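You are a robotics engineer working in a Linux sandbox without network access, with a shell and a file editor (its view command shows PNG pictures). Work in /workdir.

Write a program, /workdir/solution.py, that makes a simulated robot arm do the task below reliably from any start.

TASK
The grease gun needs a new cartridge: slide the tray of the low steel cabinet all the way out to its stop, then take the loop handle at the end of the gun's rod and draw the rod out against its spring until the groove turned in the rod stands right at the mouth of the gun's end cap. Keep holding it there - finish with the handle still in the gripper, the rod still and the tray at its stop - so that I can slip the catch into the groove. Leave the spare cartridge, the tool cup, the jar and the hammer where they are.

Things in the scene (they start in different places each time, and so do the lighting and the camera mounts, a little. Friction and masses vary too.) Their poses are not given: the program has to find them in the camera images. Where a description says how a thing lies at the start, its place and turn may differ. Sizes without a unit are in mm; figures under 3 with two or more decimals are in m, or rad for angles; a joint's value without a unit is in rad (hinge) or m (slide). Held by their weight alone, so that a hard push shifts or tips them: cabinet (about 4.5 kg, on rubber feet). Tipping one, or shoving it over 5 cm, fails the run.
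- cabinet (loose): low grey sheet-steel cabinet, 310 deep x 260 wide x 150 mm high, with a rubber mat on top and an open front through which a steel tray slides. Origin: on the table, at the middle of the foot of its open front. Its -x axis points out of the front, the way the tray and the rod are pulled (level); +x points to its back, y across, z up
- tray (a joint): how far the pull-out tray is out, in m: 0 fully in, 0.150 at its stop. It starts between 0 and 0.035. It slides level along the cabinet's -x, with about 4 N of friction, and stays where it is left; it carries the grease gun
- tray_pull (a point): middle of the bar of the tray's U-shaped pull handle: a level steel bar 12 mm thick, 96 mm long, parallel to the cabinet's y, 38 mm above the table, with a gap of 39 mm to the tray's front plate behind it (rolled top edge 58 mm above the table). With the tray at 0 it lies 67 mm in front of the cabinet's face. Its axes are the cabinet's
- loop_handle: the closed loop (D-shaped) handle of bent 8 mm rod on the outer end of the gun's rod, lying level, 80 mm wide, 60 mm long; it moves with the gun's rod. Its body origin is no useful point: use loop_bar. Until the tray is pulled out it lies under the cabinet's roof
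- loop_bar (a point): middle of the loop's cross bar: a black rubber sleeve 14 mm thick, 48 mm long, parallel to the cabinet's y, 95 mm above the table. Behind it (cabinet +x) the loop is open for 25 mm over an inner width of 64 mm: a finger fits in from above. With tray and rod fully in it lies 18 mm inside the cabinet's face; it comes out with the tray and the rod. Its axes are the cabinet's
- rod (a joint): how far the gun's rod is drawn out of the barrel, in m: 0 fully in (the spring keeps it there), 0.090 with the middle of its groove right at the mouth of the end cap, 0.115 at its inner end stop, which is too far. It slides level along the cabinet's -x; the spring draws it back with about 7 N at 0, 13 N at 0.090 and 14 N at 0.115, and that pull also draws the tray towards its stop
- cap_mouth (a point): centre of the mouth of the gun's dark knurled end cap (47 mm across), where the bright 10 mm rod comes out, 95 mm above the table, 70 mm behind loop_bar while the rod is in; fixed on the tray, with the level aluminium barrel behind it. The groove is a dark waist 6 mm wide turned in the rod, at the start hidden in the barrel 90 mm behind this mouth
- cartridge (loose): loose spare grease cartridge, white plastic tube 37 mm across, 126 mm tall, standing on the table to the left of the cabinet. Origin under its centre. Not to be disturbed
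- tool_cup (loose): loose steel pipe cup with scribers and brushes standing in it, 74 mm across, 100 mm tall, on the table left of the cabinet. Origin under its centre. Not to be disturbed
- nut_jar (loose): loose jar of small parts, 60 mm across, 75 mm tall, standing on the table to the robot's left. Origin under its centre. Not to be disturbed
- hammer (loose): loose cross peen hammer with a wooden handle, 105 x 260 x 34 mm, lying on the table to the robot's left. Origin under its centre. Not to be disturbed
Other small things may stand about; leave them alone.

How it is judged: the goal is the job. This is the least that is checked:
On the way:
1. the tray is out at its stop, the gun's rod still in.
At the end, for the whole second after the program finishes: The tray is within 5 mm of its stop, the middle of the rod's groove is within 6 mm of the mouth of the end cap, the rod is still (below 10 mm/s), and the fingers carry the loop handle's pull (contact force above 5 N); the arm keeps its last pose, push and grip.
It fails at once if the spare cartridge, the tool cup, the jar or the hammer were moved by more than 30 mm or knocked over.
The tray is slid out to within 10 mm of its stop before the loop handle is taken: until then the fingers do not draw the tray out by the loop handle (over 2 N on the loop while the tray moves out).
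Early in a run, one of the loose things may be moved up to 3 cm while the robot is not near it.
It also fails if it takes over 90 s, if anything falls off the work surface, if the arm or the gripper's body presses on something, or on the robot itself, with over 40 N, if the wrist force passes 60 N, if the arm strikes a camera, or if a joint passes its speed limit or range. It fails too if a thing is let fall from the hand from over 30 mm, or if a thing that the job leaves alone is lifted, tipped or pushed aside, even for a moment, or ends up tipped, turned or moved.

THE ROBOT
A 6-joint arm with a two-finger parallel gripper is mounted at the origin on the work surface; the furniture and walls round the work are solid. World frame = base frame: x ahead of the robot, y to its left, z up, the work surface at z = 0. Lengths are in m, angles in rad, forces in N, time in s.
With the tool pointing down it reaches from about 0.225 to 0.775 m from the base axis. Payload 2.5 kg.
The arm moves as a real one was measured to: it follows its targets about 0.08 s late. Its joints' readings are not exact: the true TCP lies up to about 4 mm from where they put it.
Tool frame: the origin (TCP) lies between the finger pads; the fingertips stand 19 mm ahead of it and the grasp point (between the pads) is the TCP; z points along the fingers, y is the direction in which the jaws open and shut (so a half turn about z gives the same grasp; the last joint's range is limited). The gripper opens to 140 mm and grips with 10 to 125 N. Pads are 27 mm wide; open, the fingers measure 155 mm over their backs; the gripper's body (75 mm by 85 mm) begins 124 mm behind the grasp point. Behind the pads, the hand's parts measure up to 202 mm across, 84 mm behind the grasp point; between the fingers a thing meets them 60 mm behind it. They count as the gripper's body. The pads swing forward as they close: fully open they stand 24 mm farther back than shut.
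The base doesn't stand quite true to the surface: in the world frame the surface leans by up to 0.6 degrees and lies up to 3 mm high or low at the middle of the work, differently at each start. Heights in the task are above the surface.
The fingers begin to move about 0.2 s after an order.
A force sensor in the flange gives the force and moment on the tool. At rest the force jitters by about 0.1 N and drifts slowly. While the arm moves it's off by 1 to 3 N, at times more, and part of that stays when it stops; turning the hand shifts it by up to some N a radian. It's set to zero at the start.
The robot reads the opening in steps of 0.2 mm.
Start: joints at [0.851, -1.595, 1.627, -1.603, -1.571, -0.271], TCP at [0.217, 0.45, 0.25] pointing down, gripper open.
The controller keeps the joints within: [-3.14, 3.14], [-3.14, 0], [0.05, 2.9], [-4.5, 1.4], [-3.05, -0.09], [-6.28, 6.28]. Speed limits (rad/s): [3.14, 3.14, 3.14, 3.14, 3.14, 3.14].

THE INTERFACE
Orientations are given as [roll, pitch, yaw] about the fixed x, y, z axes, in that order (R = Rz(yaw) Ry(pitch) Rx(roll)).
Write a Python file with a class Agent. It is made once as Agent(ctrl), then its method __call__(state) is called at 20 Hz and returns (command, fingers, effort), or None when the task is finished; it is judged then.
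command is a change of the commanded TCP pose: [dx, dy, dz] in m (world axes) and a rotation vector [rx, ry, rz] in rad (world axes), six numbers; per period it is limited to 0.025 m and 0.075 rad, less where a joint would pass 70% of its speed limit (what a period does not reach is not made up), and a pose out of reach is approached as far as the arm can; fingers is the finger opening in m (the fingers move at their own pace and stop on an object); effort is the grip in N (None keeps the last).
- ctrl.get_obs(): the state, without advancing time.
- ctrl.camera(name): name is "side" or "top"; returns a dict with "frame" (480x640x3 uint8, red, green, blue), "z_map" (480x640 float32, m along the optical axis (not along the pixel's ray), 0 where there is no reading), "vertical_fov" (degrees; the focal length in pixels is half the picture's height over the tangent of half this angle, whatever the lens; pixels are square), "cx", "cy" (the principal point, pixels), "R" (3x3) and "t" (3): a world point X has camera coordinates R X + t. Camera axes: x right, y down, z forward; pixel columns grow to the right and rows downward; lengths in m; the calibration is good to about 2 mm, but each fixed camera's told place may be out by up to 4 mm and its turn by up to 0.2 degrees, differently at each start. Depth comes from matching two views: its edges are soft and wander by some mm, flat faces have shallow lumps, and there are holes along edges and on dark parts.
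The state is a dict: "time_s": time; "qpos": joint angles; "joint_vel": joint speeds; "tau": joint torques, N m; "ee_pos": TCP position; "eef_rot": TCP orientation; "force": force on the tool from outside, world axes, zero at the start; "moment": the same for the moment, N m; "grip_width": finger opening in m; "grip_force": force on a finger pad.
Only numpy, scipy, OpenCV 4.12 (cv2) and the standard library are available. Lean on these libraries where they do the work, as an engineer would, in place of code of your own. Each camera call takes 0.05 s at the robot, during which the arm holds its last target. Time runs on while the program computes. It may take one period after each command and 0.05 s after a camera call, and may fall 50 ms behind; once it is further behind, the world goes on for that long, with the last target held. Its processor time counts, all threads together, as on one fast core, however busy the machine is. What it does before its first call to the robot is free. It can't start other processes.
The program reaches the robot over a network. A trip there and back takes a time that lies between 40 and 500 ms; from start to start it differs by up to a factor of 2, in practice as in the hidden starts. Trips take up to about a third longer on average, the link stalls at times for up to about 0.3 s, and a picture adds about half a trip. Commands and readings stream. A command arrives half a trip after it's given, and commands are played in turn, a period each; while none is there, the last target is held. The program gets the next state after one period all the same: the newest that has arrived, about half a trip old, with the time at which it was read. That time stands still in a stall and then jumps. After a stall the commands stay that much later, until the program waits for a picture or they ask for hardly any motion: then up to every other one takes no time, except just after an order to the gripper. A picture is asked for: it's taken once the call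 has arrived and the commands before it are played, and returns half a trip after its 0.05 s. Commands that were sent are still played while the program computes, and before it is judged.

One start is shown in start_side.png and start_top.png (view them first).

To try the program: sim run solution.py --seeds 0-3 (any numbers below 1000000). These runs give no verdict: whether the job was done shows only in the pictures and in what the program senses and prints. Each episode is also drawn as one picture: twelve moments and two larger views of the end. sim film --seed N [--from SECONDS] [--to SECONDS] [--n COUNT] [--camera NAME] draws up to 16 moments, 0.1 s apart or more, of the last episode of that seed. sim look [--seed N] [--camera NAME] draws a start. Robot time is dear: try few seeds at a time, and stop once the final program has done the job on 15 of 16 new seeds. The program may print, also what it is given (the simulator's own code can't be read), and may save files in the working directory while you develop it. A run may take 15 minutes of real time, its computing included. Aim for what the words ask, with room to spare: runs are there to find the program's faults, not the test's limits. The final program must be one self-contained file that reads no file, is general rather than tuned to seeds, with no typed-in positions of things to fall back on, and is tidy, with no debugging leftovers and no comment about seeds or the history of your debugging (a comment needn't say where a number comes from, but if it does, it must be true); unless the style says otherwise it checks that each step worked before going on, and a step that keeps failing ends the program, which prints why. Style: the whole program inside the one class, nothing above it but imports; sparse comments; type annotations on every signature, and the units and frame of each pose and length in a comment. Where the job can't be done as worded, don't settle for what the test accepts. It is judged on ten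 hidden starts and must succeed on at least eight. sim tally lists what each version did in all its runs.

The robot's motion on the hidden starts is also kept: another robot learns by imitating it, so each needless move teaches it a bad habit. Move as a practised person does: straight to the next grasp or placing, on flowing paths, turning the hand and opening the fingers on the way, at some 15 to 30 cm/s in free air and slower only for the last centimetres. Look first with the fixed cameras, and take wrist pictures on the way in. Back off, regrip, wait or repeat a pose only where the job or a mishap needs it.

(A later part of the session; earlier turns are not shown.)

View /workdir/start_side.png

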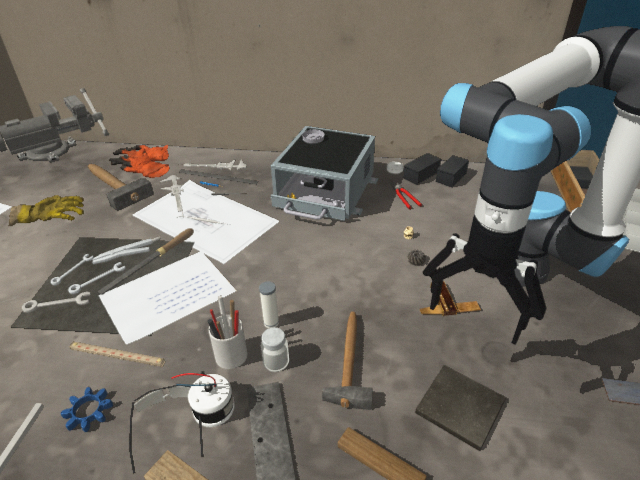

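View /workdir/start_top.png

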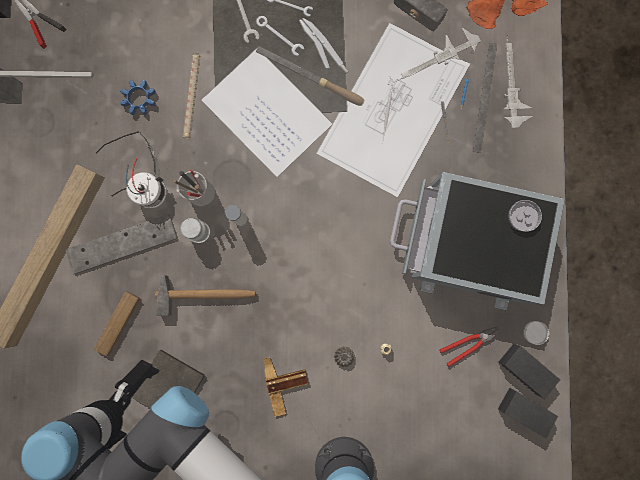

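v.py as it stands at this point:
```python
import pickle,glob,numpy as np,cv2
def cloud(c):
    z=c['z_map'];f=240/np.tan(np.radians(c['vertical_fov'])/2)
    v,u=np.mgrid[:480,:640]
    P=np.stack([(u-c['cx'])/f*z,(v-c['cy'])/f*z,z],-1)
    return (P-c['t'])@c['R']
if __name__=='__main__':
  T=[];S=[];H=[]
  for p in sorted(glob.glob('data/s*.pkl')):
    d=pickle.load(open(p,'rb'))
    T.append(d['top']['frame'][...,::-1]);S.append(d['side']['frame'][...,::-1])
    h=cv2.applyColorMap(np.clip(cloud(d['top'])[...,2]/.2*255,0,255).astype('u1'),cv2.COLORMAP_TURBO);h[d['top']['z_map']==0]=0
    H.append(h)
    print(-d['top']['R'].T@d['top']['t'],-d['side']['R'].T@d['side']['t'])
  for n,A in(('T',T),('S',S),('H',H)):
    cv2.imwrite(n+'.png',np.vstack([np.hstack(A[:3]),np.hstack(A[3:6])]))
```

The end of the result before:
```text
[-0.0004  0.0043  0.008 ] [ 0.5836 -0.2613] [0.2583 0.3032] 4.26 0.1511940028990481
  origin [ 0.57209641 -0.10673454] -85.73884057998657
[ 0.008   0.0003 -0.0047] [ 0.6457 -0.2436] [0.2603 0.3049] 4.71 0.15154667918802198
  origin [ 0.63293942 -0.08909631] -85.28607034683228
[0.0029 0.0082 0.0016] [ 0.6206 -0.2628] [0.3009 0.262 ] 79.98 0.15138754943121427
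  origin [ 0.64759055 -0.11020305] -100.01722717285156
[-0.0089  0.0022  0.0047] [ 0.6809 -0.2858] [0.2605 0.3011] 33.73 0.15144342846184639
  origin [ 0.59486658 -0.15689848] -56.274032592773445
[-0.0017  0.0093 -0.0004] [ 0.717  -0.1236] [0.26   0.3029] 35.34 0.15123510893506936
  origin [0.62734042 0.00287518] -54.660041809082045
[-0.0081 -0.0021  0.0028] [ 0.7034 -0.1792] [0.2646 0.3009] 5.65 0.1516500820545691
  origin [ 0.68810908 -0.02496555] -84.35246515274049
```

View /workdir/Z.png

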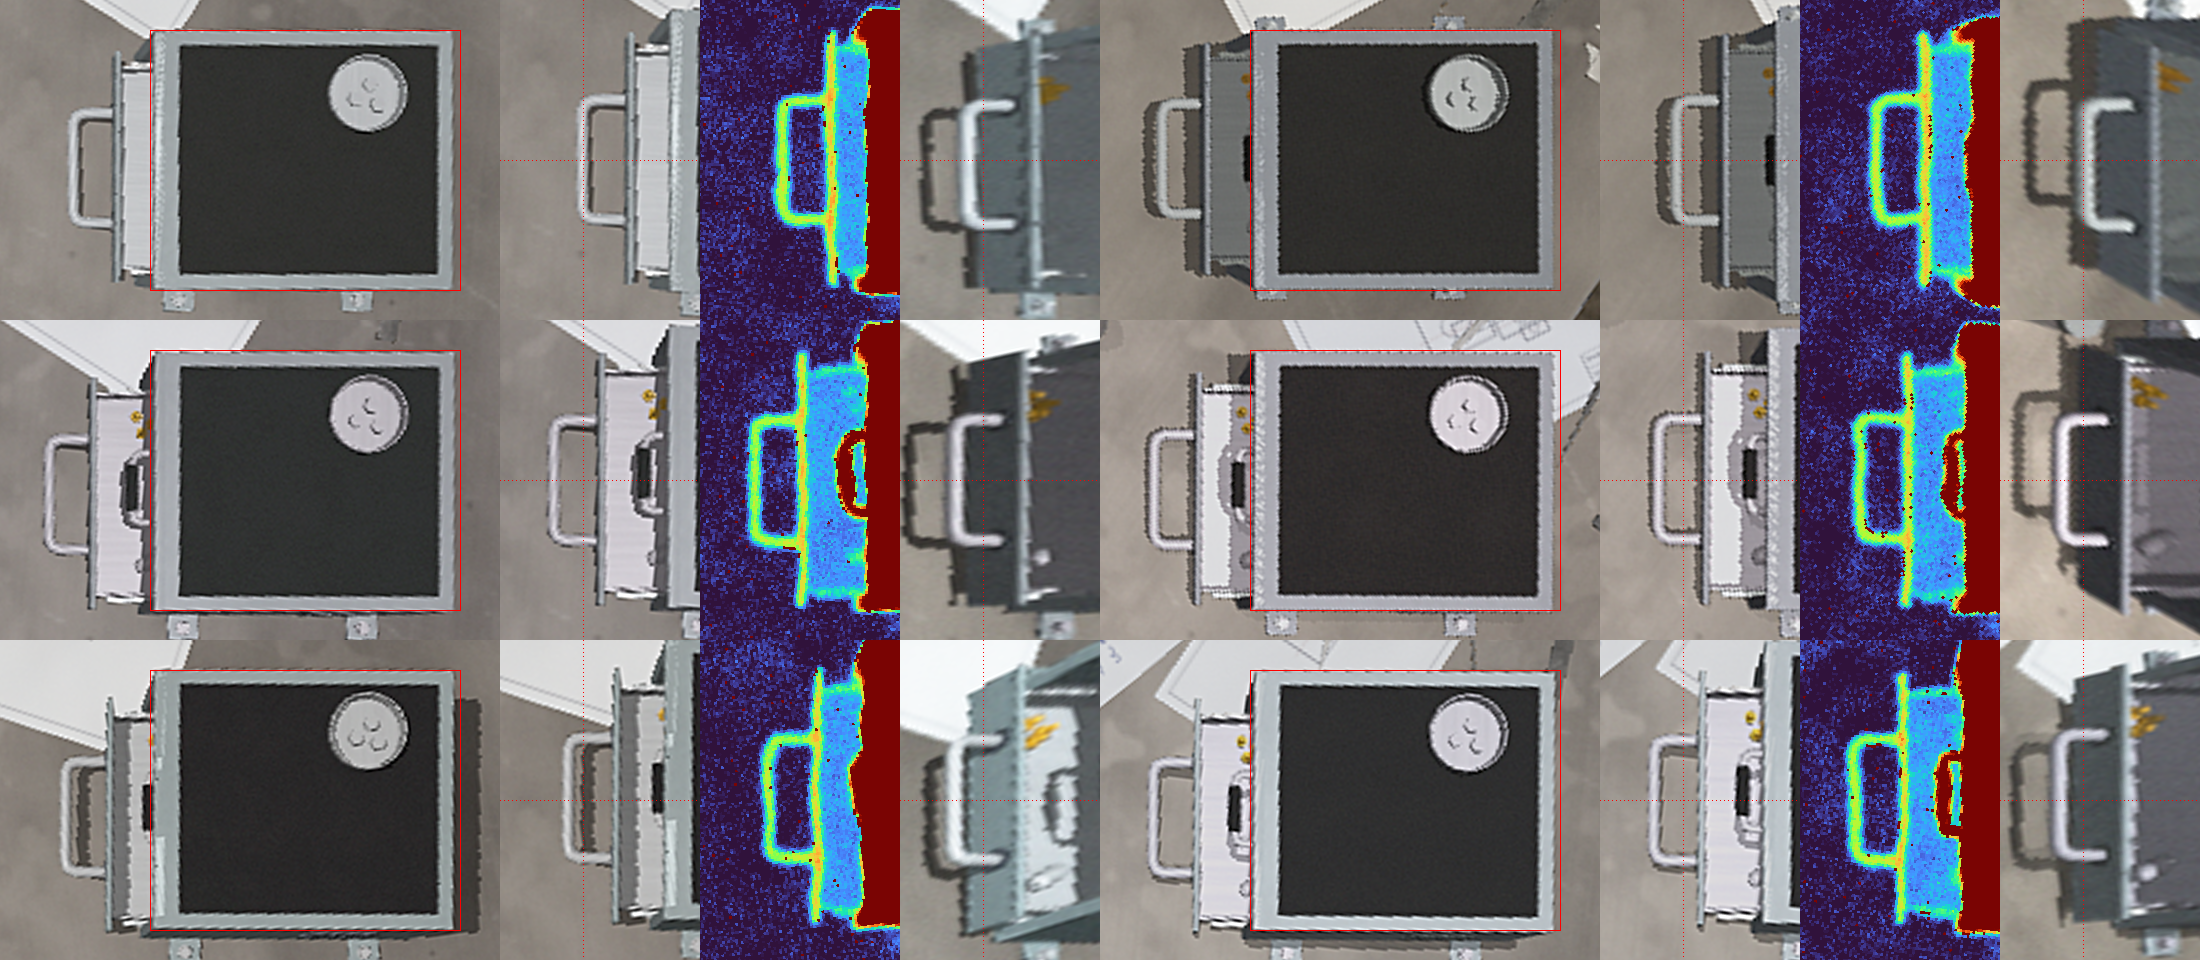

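```bash
cd /workdir; cat > v3.py <<'E'
from v import *
from scipy import ndimage as ni
from scipy.optimize import least_squares
np.set_printoptions(precision=4,suppress=True,linewidth=200)
for p in sorted(glob.glob('data/s*.pkl')):
    d=pickle.load(open(p,'rb')); c=d['top']; P=cloud(c); ok=c['z_map']>0
    m=ok&(abs(P[...,2])<.015)&(P[...,0]>.15)&(P[...,0]<.8)&(abs(P[...,1])<.5)
    Q=P[m]
    for tol in(.01,.005,.003,.003):
        A=np.c_[Q[:,:2],np.ones(len(Q))];k=np.linalg.lstsq(A,Q[:,2],rcond=None)[0];Q=Q[abs(A@k-Q[:,2])<tol]
    h=P[...,2]-P[...,:2]@k[:2]-k[2]
    m=ok&(abs(h-.152)<.015)
    l,n=ni.label(ni.binary_opening(ni.binary_closing(m,iterations=1),iterations=2));i=np.argmax(np.bincount(l.ravel())[1:])+1
    roof=ni.binary_fill_holes(l==i)
    g=cv2.cvtColor(c['frame'],cv2.COLOR_RGB2GRAY)
    th=cv2.threshold(g[roof],0,255,cv2.THRESH_OTSU)[0]
    dark=cv2.morphologyEx((roof&(g<=th)).astype('u1'),cv2.MORPH_OPEN,np.ones((3,3)))
    C=max(cv2.findContours(dark,cv2.RETR_EXTERNAL,cv2.CHAIN_APPROX_NONE)[0],key=len)[:,0]
    f=240/np.tan(np.radians(c['vertical_fov'])/2);eye=-c['R'].T@c['t']
    def bp(C,z):
        r=np.c_[(C[:,0]-c['cx'])/f,(C[:,1]-c['cy'])/f,np.ones(len(C))]@c['R'];n=np.array([-k[0],-k[1],1])
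        return (eye+r*((k[2]+z-eye@n)/(r@n))[:,None])[:,:2]
    W=bp(C,.152)
    r=cv2.minAreaRect(W.astype('f4'))
    a=np.radians(r[2])+(np.pi/2 if r[1][0]<r[1][1] else 0)
    if np.sin(a)>0:a-=np.pi
    def loc(W,p):
        x=np.array([np.cos(p[2]),np.sin(p[2])]);return (W-p[:2])@np.array([x,[-x[1],x[0]]]).T
    s=least_squares(lambda p:(abs(loc(W,p))-p[3:]).max(1),[*r[0],a,.13,.115],loss='soft_l1',f_scale=.001)
    print(th,np.median(g[dark>0]),s.x,np.degrees(s.x[2]),s.fun.std())
    L=loc(P[...,:2].reshape(-1,2),s.x);hh=h.ravel();o=ok.ravel()
    xs=np.arange(-.28,-.14,.003)
    pr=[np.mean(hh[o&(abs(L[:,1])<.035)&(abs(L[:,0]-x)<.002)]) for x in xs]
    print('  ',np.nan_to_num(np.array(pr)*1000).astype(int))
    R=L[(roof&m).ravel()];print('   roof',np.percentile(R,[1,99],axis=0).ravel())
    b=o&(abs(L[:,1])<.035)&(L[:,0]<-.2)&(L[:,0]>-.28)&(hh>.025)&(hh<.06)
    S=cloud(d['side']);Ls=loc(S[...,:2].reshape(-1,2),s.x);hs=(S[...,2]-S[...,:2]@k[:2]-k[2]).ravel()
    os_=d['side']['z_map'].ravel()>0
    print('   side table',np.median(hs[os_&(abs(Ls[:,0]+.33)<.06)&(abs(Ls[:,1])<.1)]),'roof',np.percentile(Ls[os_&(abs(hs-.152)<.008)&(abs(Ls)<.2).all(1)],[1,99],axis=0).ravel())
E
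python3 v3.py 2>&1 | grep -v -i warn
```

```text
108.0 48.0 [ 0.5843 -0.2639 -1.4973  0.1284  0.1131] -85.7908494022665 0.0007171726240398619
   [ 0  0  1  0  0  0  0  0  1  1  0  0  1  0  0  2 12 31 42 39 30 17  8  2  1  1  1  1  1  1  1  1  7 25 43 44 31 25 18 16 15 16 15 80 98 82 85]
   roof [-0.1488 -0.1241  0.1394  0.1231]
   side table -0.01180243078536932 roof [-0.1428 -0.0636  0.1041  0.1007]
108.0 48.0 [ 0.6447 -0.2474 -1.4897  0.1286  0.1134] -85.35312020539999 0.0007411076839616392
   [  0   0   0   0   0   0   7  23  38  40  31  16   4   1   0   1   0   1   1   1   1   1   3  23  45  45  33  24  19  17  16  16  16  16  16  35  59  75  70  64  59  43  63 109  97  92 119]
   roof [-0.1489 -0.1249  0.1398  0.1247]
   side table 0.00026980655482721633 roof [-0.1541 -0.1249  0.1285  0.1228]
101.0 39.0 [ 0.621  -0.2664 -1.7498  0.1285  0.1135] -100.25639836673282 0.000713845289388041
   [ -1  -1  -2  -1  -1   0   0  -1   0   0   1  10  27  39  37  25  10   1  -1  -1  -2  -1  -1   0   0   0   0  10  30  45  37  26  19  16  15  14  14  13  15  16  40  63  86 112 136 147 150]
   roof [-0.1491 -0.127   0.1392  0.1242]
   side table -0.009884165972848065 roof [-0.1499 -0.1055  0.109   0.1158]
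99.0 44.0 [ 0.6836 -0.2867 -0.9793  0.1289  0.1139] -56.1088213793014 0.0006464700636452014
   [ 0  0  1  1  1  1  1  1  1  2  1  0  1  1  5 23 42 39 30 17  9  2  1  0  0  1  0  0  0  0  1 19 37 49 37 29 22 18 16 15 15 15 30 99 92 81 80]
   roof [-0.1496 -0.1251  0.1391  0.1228]
   side table -0.0016647113423903328 roof [-0.1458 -0.1234  0.1353  0.125 ]
112.0 45.0 [ 0.7181 -0.1262 -0.9611  0.1286  0.1137] -55.066848396132094 0.0006477304098586634
   [  0   0   0   0   0   0   0   0   6  23  37  40  31  15   5   1   1   0   0   0   0   0   0   0   3  20  42  45  35  24  18  15  15  16  15  14  16  23  53  75  78  75  93 125 111 105 146]
   roof [-0.1488 -0.1249  0.1395  0.1237]
   side table 0.0017090634734170651 roof [-0.1538 -0.1213  0.1335  0.13  ]
120.0 46.0 [ 0.7024 -0.1826 -1.4786  0.1287  0.114 ] -84.71709385210212 0.000724439173653193
   [  2   1   1   1   2   3  11  27  39  40  35  22   7   0   0   0   0   1   2   2   1   1   1   8  28  46  40  27  20  17  16  17  17  16  17  45  72  84  84  77  62  43  54  90 101 149 149]
   roof [-0.1493 -0.1274  0.1394  0.1255]
   side table 0.002474416367693653 roof [-0.1525 -0.1184  0.1321  0.1275]
```

```bash
cd /workdir; cat > solution.py <<'E'
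from collections.abc import Generator
from typing import Any

import cv2
import numpy as np
from scipy import ndimage
from scipy.interpolate import BPoly
from scipy.optimize import least_squares
from scipy.spatial.transform import Rotation, Slerp


class Agent:
    DT = 0.05
    ROOF_Z = 0.152
    MAT_HALF = np.array([0.129, 0.114])
    MAT_X = 0.155
    PULL_X, PULL_Z = -0.067, 0.038
    LOOP_X, LOOP_Z = 0.018, 0.095
    TRAY_TRAVEL, ROD_TRAVEL = 0.150, 0.090
    TILT = 0.17

    def __init__(self, ctrl: Any) -> None:
        self.ctrl = ctrl
        self.state = ctrl.get_obs()
        self.pos = np.array(self.state["ee_pos"], float)
        self.rot = Rotation.from_euler("xyz", self.state["eef_rot"])
        self.fingers, self.effort = 0.14, 10.0
        self.mat = None
        self.steps = self._job()

    def __call__(self, state: dict) -> tuple | None:
        self.state = state
        try:
            return next(self.steps, None)
        except RuntimeError as error:
            print(f"Stopped: {error}")
            return None

    @staticmethod
    def _rays(cam, pixels):
        focal = cam["frame"].shape[0] / 2 / np.tan(np.radians(cam["vertical_fov"]) / 2)
        xy = (pixels - [cam["cx"], cam["cy"]]) / focal
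        return -cam["R"].T @ cam["t"], np.insert(xy, 2, 1.0, axis=-1) @ cam["R"]

    @staticmethod
    def _flat(points, pose):
        c, s = np.cos(pose[2]), np.sin(pose[2])
        return (points[..., :2] - pose[:2]) @ np.array([[c, -s], [s, c]])

    def _look(self):
        cam = self.ctrl.camera("top")
        depth = cam["z_map"]
        eye, rays = self._rays(cam, np.dstack(np.indices(depth.shape)[::-1]))
        cloud = eye + rays * depth[..., None]
        first = self.mat is None
        if first:
            pts = cloud[::4, ::4].reshape(-1, 3)
            pts = pts[(np.abs(pts[:, 2]) < 0.02) & (np.hypot(pts[:, 0], pts[:, 1]) < 0.85)]
            for tol in (0.01, 0.005, 0.003, 0.003):
                basis = np.insert(pts[:, :2], 2, 1.0, axis=1)
                self.table = np.linalg.lstsq(basis, pts[:, 2], rcond=None)[0]
                pts = pts[np.abs(basis @ self.table - pts[:, 2]) < tol]
        up = np.array([-self.table[0], -self.table[1], 1.0])
        height = np.where(depth > 0, cloud @ up - self.table[2], np.nan)
        level = (np.abs(height - self.ROOF_Z) < 0.015).astype(np.uint8)
        level = cv2.morphologyEx(level, cv2.MORPH_CLOSE, np.ones((3, 3)))
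        level = cv2.morphologyEx(level, cv2.MORPH_OPEN, np.ones((5, 5)))
        outline = max(cv2.findContours(level, cv2.RETR_EXTERNAL, cv2.CHAIN_APPROX_NONE)[0], key=cv2.contourArea)
        roof = cv2.drawContours(np.zeros_like(level), [outline], 0, 1, -1) > 0
        grey = cv2.cvtColor(cam["frame"], cv2.COLOR_RGB2GRAY)
        dark = roof & (grey <= cv2.threshold(grey[roof], 0, 255, cv2.THRESH_OTSU)[0])
        dark = cv2.morphologyEx(dark.astype(np.uint8), cv2.MORPH_OPEN, np.ones((3, 3)))
        edge = max(cv2.findContours(dark, cv2.RETR_EXTERNAL, cv2.CHAIN_APPROX_NONE)[0], key=cv2.contourArea)[:, 0]
        arm = cv2.dilate((height > self.ROOF_Z + 0.04).astype(np.uint8), np.ones((15, 15)))
        edge = edge[arm[edge[:, 1], edge[:, 0]] == 0]
        ray = rays[edge[:, 1], edge[:, 0]]
        rim = eye + ray * ((self.table[2] + self.ROOF_Z - eye @ up) / (ray @ up))[:, None]
        if first:
            centre, size, angle = cv2.minAreaRect(rim[:, :2].astype(np.float32))
            guess = np.array([*centre, np.radians(angle + 90 * (size[0] < size[1]))])
        else:
            guess = self.mat
        fit = least_squares(lambda p: (np.abs(self._flat(rim, p)) - self.MAT_HALF).max(axis=1), guess, loss="soft_l1", f_scale=0.001)
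        self.mat = fit.x
        print("look", self.state["time_s"], fit.x, len(rim), np.median(np.abs(fit.fun)))
        if first:
            low = cloud[(height > 0.028) & (height < 0.052)]
            xy = self._flat(low, self.mat)
            x = xy[np.abs(xy[:, 1]) < 0.04, 0]
            trays = [np.abs(t[np.abs(t - 0.0175) < 0.03]) for t in (s * x - self.MAT_X + self.PULL_X for s in (-1, 1))]
            if len(trays[1]) > len(trays[0]):
                self.mat[2] += np.pi
            t = max(trays, key=len)
            self.tray = float(np.median(t))
            print("tray", self.tray, len(t))
        normal = up / np.linalg.norm(up)
        back = np.array([np.cos(self.mat[2]), np.sin(self.mat[2]), 0.0])
        back[2] = self.table[:2] @ back[:2]
        back /= np.linalg.norm(back)
        self.axes = np.column_stack([back, np.cross(normal, back), normal])
        middle = np.append(self.mat[:2], self.table @ [*self.mat[:2], 1.0])
        self.origin = middle - self.MAT_X * back
        self.origin[2] = np.clip(self.origin[2], -0.004, 0.004)

    def _at(self, x, y, z):
        return self.origin + self.axes @ [x, y, z]

    def _hand(self, tilt):
        down = np.array([[0.0, 1, 0], [1, 0, 0], [0, 0, -1]])
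        return Rotation.from_matrix(self.axes) * Rotation.from_euler("y", -tilt) * Rotation.from_matrix(down)

    def _step(self, pos, rot):
        command = np.concatenate([pos - self.pos, (rot * self.rot.inv()).as_rotvec()])
        self.pos, self.rot = pos, rot
        return command, self.fingers, self.effort

    def _hold(self, seconds):
        for _ in range(round(seconds / self.DT)):
            yield self._step(self.pos, self.rot)

    def _move(self, points, rot, seconds):
        curve = BPoly(np.array([self.pos, *points])[:, None], [0, 1])
        turn = Slerp([0, 1], Rotation.concatenate([self.rot, rot]))
        for t in np.linspace(0, 1, round(seconds / self.DT) + 1)[1:]:
            s = t * t * (3 - 2 * t)
            yield self._step(curve(s), turn(s))

    def _job(self):
        self._look()
        x = self.PULL_X - self.tray
        self.fingers = 0.042
        yield from self._move([self._at(x - 0.1, 0, 0.25), self._at(x - 0.08, 0, 0.17)], self._hand(self.TILT), 2.6)
        self._look()
        yield from self._move([self._at(x - 0.02, 0, 0.14), self._at(x - 0.012, 0, 0.10), self._at(x, 0, self.PULL_Z)], self._hand(self.TILT), 1.3)
        self.fingers = 0.0
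        yield from self._hold(1.5)
        self.ctrl.camera("side")
        yield from self._move([self._at(self.PULL_X - 0.143, 0, self.PULL_Z)], self.rot, 1.3)
        for _ in range(40):
            if self.state["force"] @ self.axes[:, 0] > 11:
                break
            yield self._step(self.pos - 0.0005 * self.axes[:, 0], self.rot)
        yield from self._hold(1.0)
        self.fingers = 0.034
        yield from self._hold(1.0)
        x = self.LOOP_X - self.TRAY_TRAVEL
        yield from self._move([self.pos + [0, 0, 0.13], self._at(x, 0, 0.19), self._at(x, 0, self.LOOP_Z)], self._hand(0), 1.8)
        self.ctrl.camera("top")
        self.fingers, self.effort = 0.0, 40.0
        yield from self._hold(1.5)
        yield from self._move([self._at(x - 0.09, 0, self.LOOP_Z)], self.rot, 1.3)
        yield from self._hold(1.0)
E
cat > mk.py <<'E'
src=open('/workdir/solution.py').read()
src+='''
import pickle as _p, os as _o, time as _t
_A=Agent
class _C:
    def __init__(s,c): s.c=c; s.pics=[]; s.n=0
    def get_obs(s): return s.c.get_obs()
    def camera(s,n):
        r=s.c.camera(n); s.pics.append((n,s.n,r)); return r
class Agent(_A):
    def __init__(s,c):
        s.L=[]; super().__init__(_C(c))
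    def __call__(s,st):
        r=super().__call__(st); s.ctrl.n+=1
        s.L.append(dict(st,cmd=s.pos.copy(),fing=s.fingers,eff=s.effort,origin=getattr(s,'origin',None),axes=getattr(s,'axes',None)))
        if r is None:
            s.ctrl.camera('top'); s.ctrl.camera('side')
            f='/workdir/log/%d_%d.pkl'%(_t.time(),_o.getpid()); print(f)
            _p.dump(dict(L=s.L,pics=s.ctrl.pics,table=s.table,tray=s.tray),open(f,'wb'))
        return r
'''
open('/workdir/dbg.py','w').write(src)
E
cat > show.py <<'E'
import pickle,sys,numpy as np
np.set_printoptions(precision=1,suppress=True,linewidth=200,floatmode='fixed')
d=pickle.load(open(sys.argv[1],'rb'));L=d['L'];o,A=L[-1]['origin'],L[-1]['axes']
a,b,st=(list(map(int,sys.argv[2:]))+[0,9999,1][len(sys.argv)-2:])
for i,s in list(enumerate(L))[a:b:st]:
    print(i,'%.2f'%s['time_s'],(s['cmd']-o)@A*1e3,(s['ee_pos']-o)@A*1e3,'F',s['force']@A,'w %.0f %.1f gf %.1f'%(s['fing']*1e3,s['grip_width']*1e3,s['grip_force']))
E
mkdir -p log; python3 mk.py; sim run dbg.py --seeds 0; python3 show.py $(ls log/*|tail -1) 40; ls pics
```

```text
seed 0: stopped at 4.81 s: the force at the wrist passed 60 N (4.81 s)
  peaks (forces smoothed over 0.04 s; joint_speed as a share of its limit): {'wrist_N': 60.3, 'joint_speed': 0.26}
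  printed:
    look 0.0 [ 0.58431691 -0.26377579  1.64433538] 402 0.000803590983754987
    tray 0.004075480639703727 123
    look 2.875 [ 0.58436448 -0.26365933  4.78586483] 377 0.0007912634455901763
seed 0 drawn, picture: /workdir/pics/film_7_0.png
1 run
film_7_0.png
ls: cannot access 'log/*': No such file or directory
Traceback (most recent call last):
  File "/workdir/show.py", line 3, in <module>
    d=pickle.load(open(sys.argv[1],'rb'));L=d['L'];o,A=L[-1]['origin'],L[-1]['axes']
                  ~~~~^^^^^^^^^^^^^^^^^^
FileNotFoundError: [Errno 2] No such file or directory: '40'
```

```bash
cd /workdir; sim film --seed 0 --from 3.6 --to 4.8 --n 6; ls pics
```

View /workdir/pics/film_7_0.png

```text
picture: /workdir/pics/part_0_0.png
film_7_0.png
part_0_0.png
```

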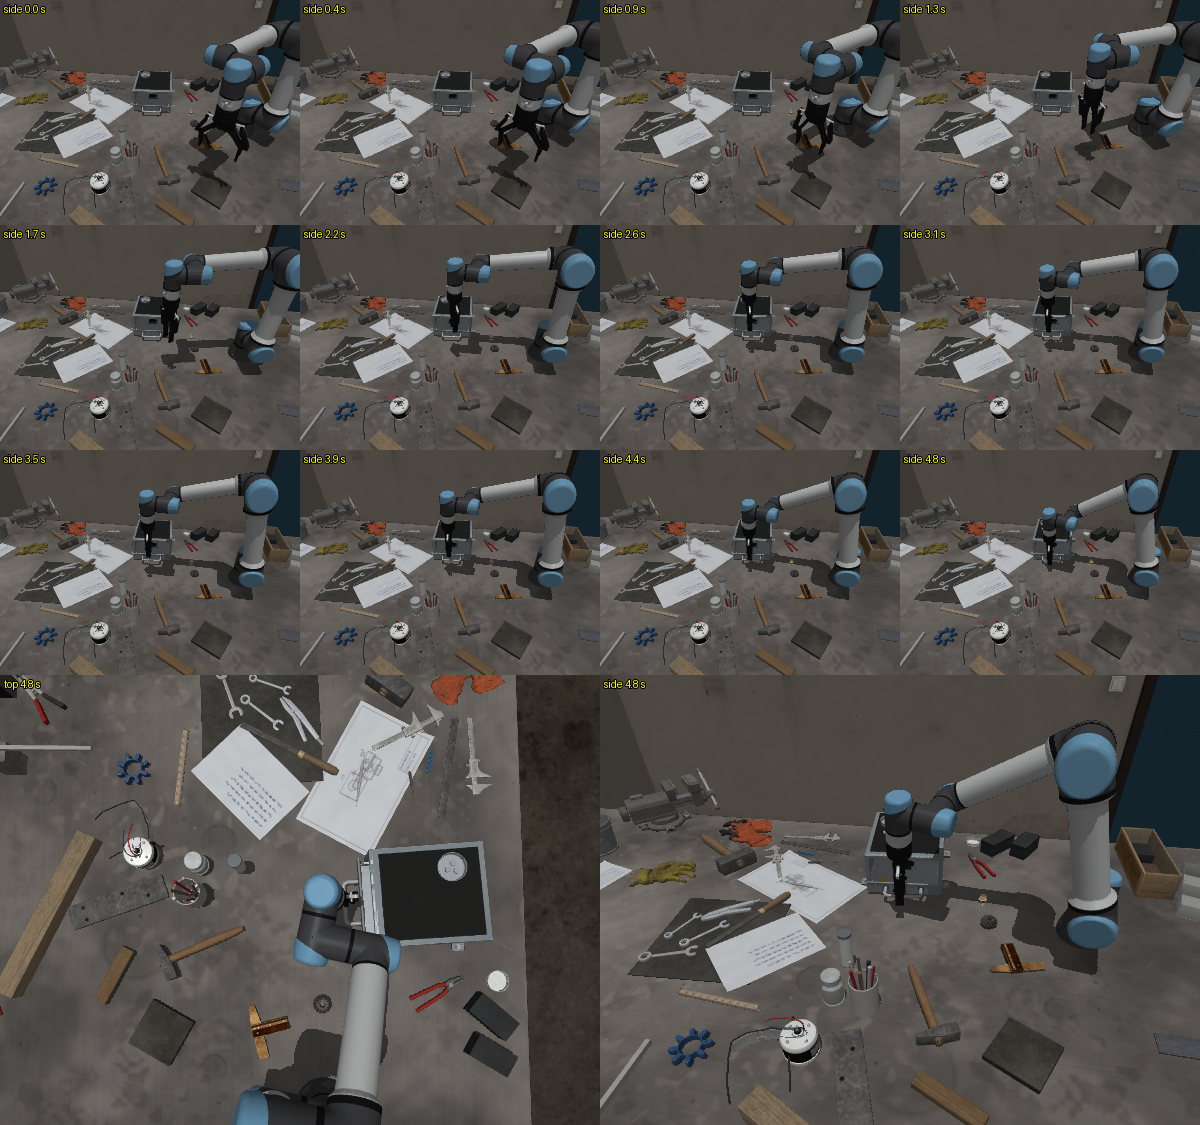

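```bash
cd /workdir; sim film --seed 0 --from 4.4 --to 4.8 --n 4 --camera top; sim film --seed 0 --from 4.7 --to 4.8 --n 2 --camera front; sim look --camera xx; ls pics; python3 -c "
import cv2
a=cv2.imread('pics/film_7_0.png');cv2.imwrite('Z.png',np.hstack([cv2.resize(x,None,fx=6,fy=6,interpolation=cv2.INTER_CUBIC) for x in (a[830:960,290:420],a[800:930,840:970])])) if (np:=__import__('numpy')) else 0"
```

View /workdir/Z.png

```text
picture: /workdir/pics/part_1_0.png
film_7_0.png
part_0_0.png
part_1_0.png
refused: cameras: side, top
refused: cameras: side, top
```

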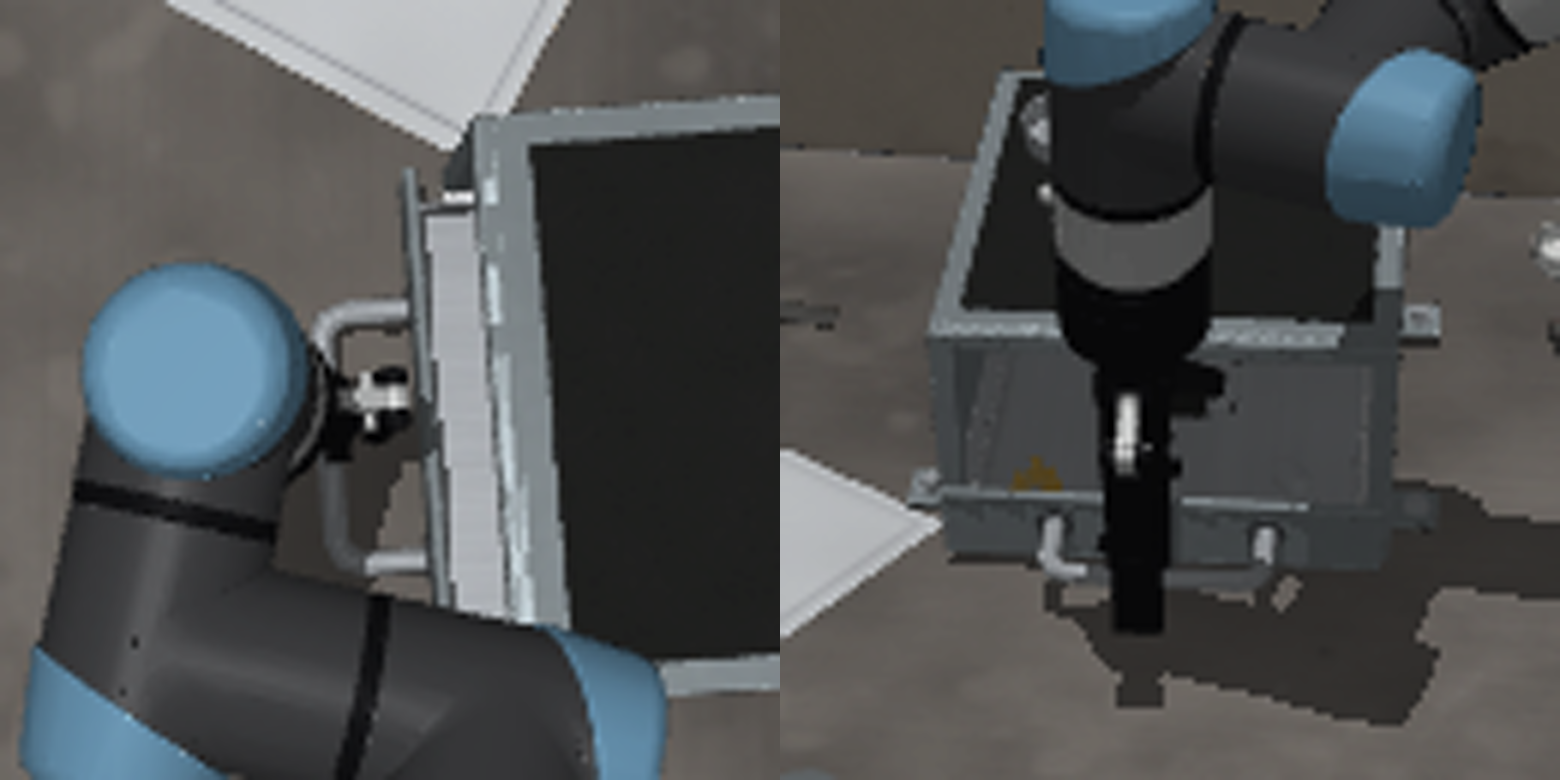

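```bash
cd /workdir; python3 - <<'E'
s=open('mk.py').read()
s=s.replace("""        if r is None:
""","""        if r is not None and np.linalg.norm(st['force'])>35: print('force',st['force']); r=None
        if r is None:
""")
open('mk.py','w').write(s)
E
python3 mk.py; python3 - <<'E'
s=open('/workdir/dbg.py').read()
s=s.replace("self._at(x, 0, self.PULL_Z)], self._hand(self.TILT), 1.3)\n","self._at(x-0.005, 0, 0.08)], self._hand(self.TILT), 1.3)\n        yield from self._hold(1)\n        return\n")
open('/workdir/dbg.py','w').write(s)
E
sim run dbg.py --seeds 0; python3 show.py $(ls log/*|tail -1) 0 999 3
```

```text
seed 0: ran (7.8 s)
  peaks (forces smoothed over 0.04 s; joint_speed as a share of its limit): {'wrist_N': 2.63, 'joint_speed': 0.26}
  printed:
    look 0.0 [ 0.58431691 -0.26377579  1.64433538] 402 0.000803590983754987
    tray 0.004075480639703727 123
    look 2.875 [ 0.58436448 -0.26365933  4.78586483] 377 0.0007912634455901763
    /workdir/log/1799214385_1159.pkl
seed 0 drawn, picture: /workdir/pics/film_8_0.png
1 run
0 0.00 [-584.6 -313.2  243.2] [-585.5 -313.9  243.2] F [0.0 0.0 0.0] w 42 140.1 gf 0.0
3 0.41 [-571.7 -303.4  243.4] [-585.5 -313.9  243.2] F [ 0.2 -0.3  0.1] w 42 140.1 gf 0.0
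6 0.58 [-545.5 -283.6  243.6] [-585.3 -313.7  243.2] F [-0.6 -0.7 -0.5] w 42 140.1 gf 0.0
9 0.72 [-509.0 -256.1  243.7] [-579.0 -309.0  243.2] F [-1.1 -1.5 -0.8] w 42 140.1 gf 0.0
12 0.87 [-465.6 -223.5  243.2] [-558.8 -293.6  243.5] F [-0.3 -0.9 -1.1] w 42 105.1 gf 0.0
15 0.99 [-418.5 -188.2  241.8] [-534.6 -275.2  243.7] F [-1.4  0.1 -1.0] w 42 73.8 gf 0.0
18 1.19 [-370.6 -152.5  239.3] [-481.6 -235.1  243.5] F [-0.2  1.1 -0.5] w 42 42.1 gf 0.0
21 1.32 [-324.5 -118.6  235.5] [-443.5 -206.5  242.7] F [-0.2 -0.4 -1.2] w 42 42.1 gf 0.0
24 1.48 [-282.5  -87.8  230.3] [-393.1 -168.8  240.6] F [ 0.3  1.7 -0.2] w 42 42.1 gf 0.0
27 1.64 [-245.9  -61.5  223.8] [-340.9 -130.2  237.1] F [1.2 3.7 1.7] w 42 42.1 gf 0.0
30 1.75 [-215.7  -40.2  216.1] [-308.9 -106.8  233.8] F [ 0.5  3.2 -1.2] w 42 42.1 gf 0.0
33 1.94 [-192.2  -24.1  207.6] [-260.7  -72.1  226.5] F [ 1.7  4.6 -1.0] w 42 42.1 gf 0.0
36 2.05 [-175.1  -12.8  198.7] [-239.5  -56.8  222.4] F [ 2.7  5.6 -0.2] w 42 42.1 gf 0.0
39 2.23 [-163.6   -5.8  190.0] [-205.2  -32.9  212.6] F [ 2.9  4.4 -0.2] w 42 42.1 gf 0.0
42 2.39 [-156.6   -2.1  182.2] [-183.4  -18.3  203.3] F [ 4.6  4.7 -1.2] w 42 42.1 gf 0.0
45 2.50 [-153.0   -0.5  175.8] [-172.5  -11.3  196.9] F [ 4.7  5.0 -1.1] w 42 42.1 gf 0.0
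48 2.66 [-151.4   -0.1  171.5] [-161.9   -4.9  188.3] F [ 4.8  5.5 -0.4] w 42 42.1 gf 0.0
51 2.83 [-151.0   -0.1  170.0] [-155.3   -1.5  180.0] F [ 5.3  5.4 -0.1] w 42 42.1 gf 0.0
54 3.42 [-144.5   -0.1  166.6] [-151.0   -0.1  170.0] F [ 6.2  6.0 -0.4] w 42 42.1 gf 0.0
57 3.53 [-129.4   -0.0  157.4] [-151.0   -0.1  170.0] F [ 5.9  6.0 -0.3] w 42 42.1 gf 0.0
60 3.72 [-112.1   -0.0  143.5] [-146.9    0.0  168.0] F [ 6.5  5.6 -1.0] w 42 42.1 gf 0.0
63 3.86 [-97.5  -0.0 126.9] [-137.5   -0.0  162.5] F [ 7.6  5.6 -1.1] w 42 42.1 gf 0.0
66 4.03 [-87.5  -0.0 110.3] [-122.0    0.1  151.9] F [ 4.6  5.6 -0.1] w 42 42.1 gf 0.0
69 4.17 [-81.6  -0.0  96.3] [-106.4    0.1  137.5] F [ 6.7  5.4 -0.4] w 42 42.1 gf 0.0
72 4.32 [-78.2  -0.0  86.3] [-93.5   0.0 120.6] F [ 5.7  5.6 -0.8] w 42 42.1 gf 0.0
75 4.47 [-76.4  -0.0  81.0] [-84.7  -0.0 104.0] F [ 5.4  6.3 -0.9] w 42 42.1 gf 0.0
78 4.61 [-76.1   0.0  80.0] [-80.4  -0.1  92.8] F [ 5.6  5.4 -0.5] w 42 42.1 gf 0.0
81 4.78 [-76.1   0.0  80.0] [-77.3  -0.0  83.7] F [ 6.6  5.4 -0.6] w 42 42.1 gf 0.0
84 4.92 [-76.1   0.0  80.0] [-76.2  -0.1  80.3] F [ 5.7  6.0 -0.6] w 42 42.1 gf 0.0
87 5.06 [-76.1   0.0  80.0] [-76.1  -0.0  80.0] F [ 5.7  5.6 -0.9] w 42 42.1 gf 0.0
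90 5.22 [-76.1   0.0  80.0] [-76.1  -0.0  80.0] F [ 5.7  5.5 -0.8] w 42 42.1 gf 0.0
93 5.37 [-76.1   0.0  80.0] [-76.1  -0.0  80.0] F [ 5.9  5.9 -0.5] w 42 42.1 gf 0.0
96 5.53 [-76.1   0.0  80.0] [-76.1  -0.0  80.0] F [ 6.0  5.5 -0.7] w 42 42.1 gf 0.0
```

```bash
cd /workdir; cat > pv.py <<'E'
import sys
from v import *
from scipy.spatial.transform import Rotation as Ro
d=pickle.load(open(sys.argv[1],'rb'));L=d['L'];o,A=L[-1]['origin'],L[-1]['axes']
ims=[]
for i in map(int,sys.argv[2:]):
    n,k,c=d['pics'][i]; s=L[min(k,len(L)-1)]
    f=240/np.tan(np.radians(c['vertical_fov'])/2)
    def pr(X):
        C=c['R']@X+c['t'];return np.array([C[0]/C[2]*f+c['cx'],C[1]/C[2]*f+c['cy']])
    u=pr(o+A@[-.12,0,.1]).astype(int)-70
    im=cv2.resize(c['frame'][u[1]:u[1]+140,u[0]:u[0]+140,::-1],None,fx=5,fy=5,interpolation=cv2.INTER_CUBIC)
    im=((im/255.)**.6*255).astype('u1')
    R=Ro.from_euler('xyz',s['eef_rot']).as_matrix()
    for sg in(-1,1):
        for sx in (-1,1):
            cv2.circle(im,tuple(((pr(s['ee_pos']+R@[sx*.0135,sg*(s['grip_width']/2+.004),.019])-u+.5)*5).astype(int)),3,(0,0,255),-1)
        for x,z,w in((-.067-d['tray'],.038,.048),(-.217,.038,.048),(-.132,.095,.024)):
            cv2.circle(im,tuple(((pr(o+A@[x,sg*w,z])-u+.5)*5).astype(int)),3,(0,255,0),-1)
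    Q=(cloud(c)[c['z_map']>0]-o)@A;Q=Q[abs(Q[:,1])<.03]
    pl=np.zeros((700,700,3),'u1')
    for q in Q: cv2.circle(pl,(int((q[0]+.3)*2000),int(660-q[2]*2000)),1,(255,255,255),-1)
    for sg in(-1,1):
        q=(s['ee_pos']+R@[0,sg*(s['grip_width']/2+.004),.019]-o)@A;cv2.circle(pl,(int((q[0]+.3)*2000),int(660-q[2]*2000)),4,(0,0,255),-1)
    for x in range(0,700,100):cv2.line(pl,(x,680),(x,700),(0,255,0))
    ims.append(np.vstack([im,pl]))
cv2.imwrite('Z.png',np.hstack(ims))
E
python3 pv.py $(ls log/*|tail -1) 0 -2 -1
```

View /workdir/Z.png

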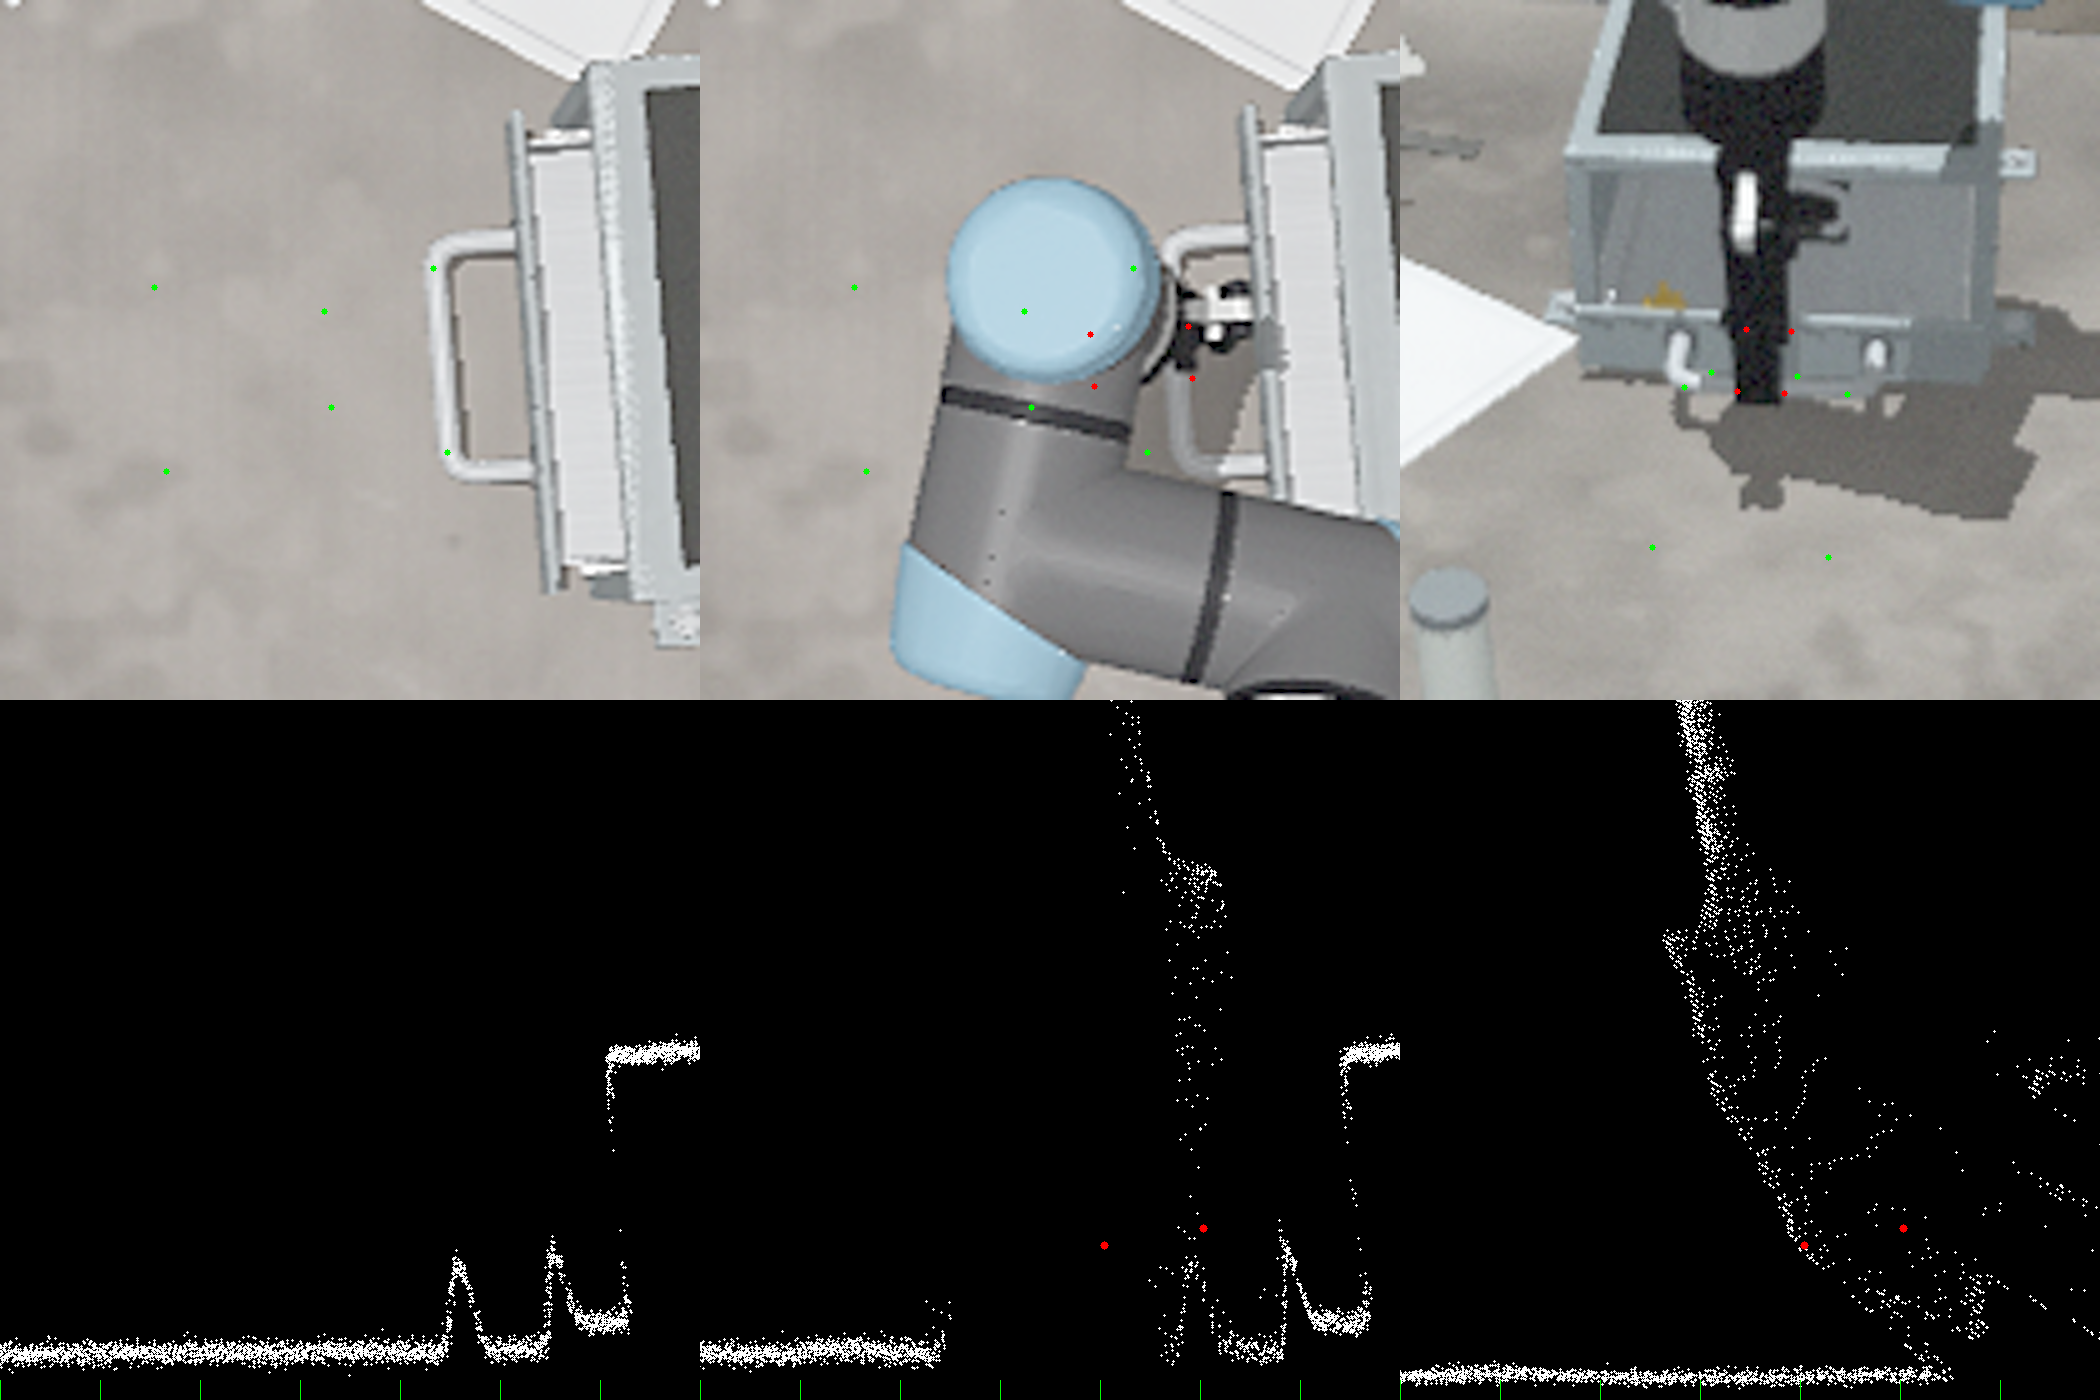

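```bash
cd /workdir; sim film --seed 0 --from 2.8 --to 4.3 --n 16 --camera top
```

```text
picture: /workdir/pics/part_2_0.png
```

View /workdir/pics/part_2_0.png

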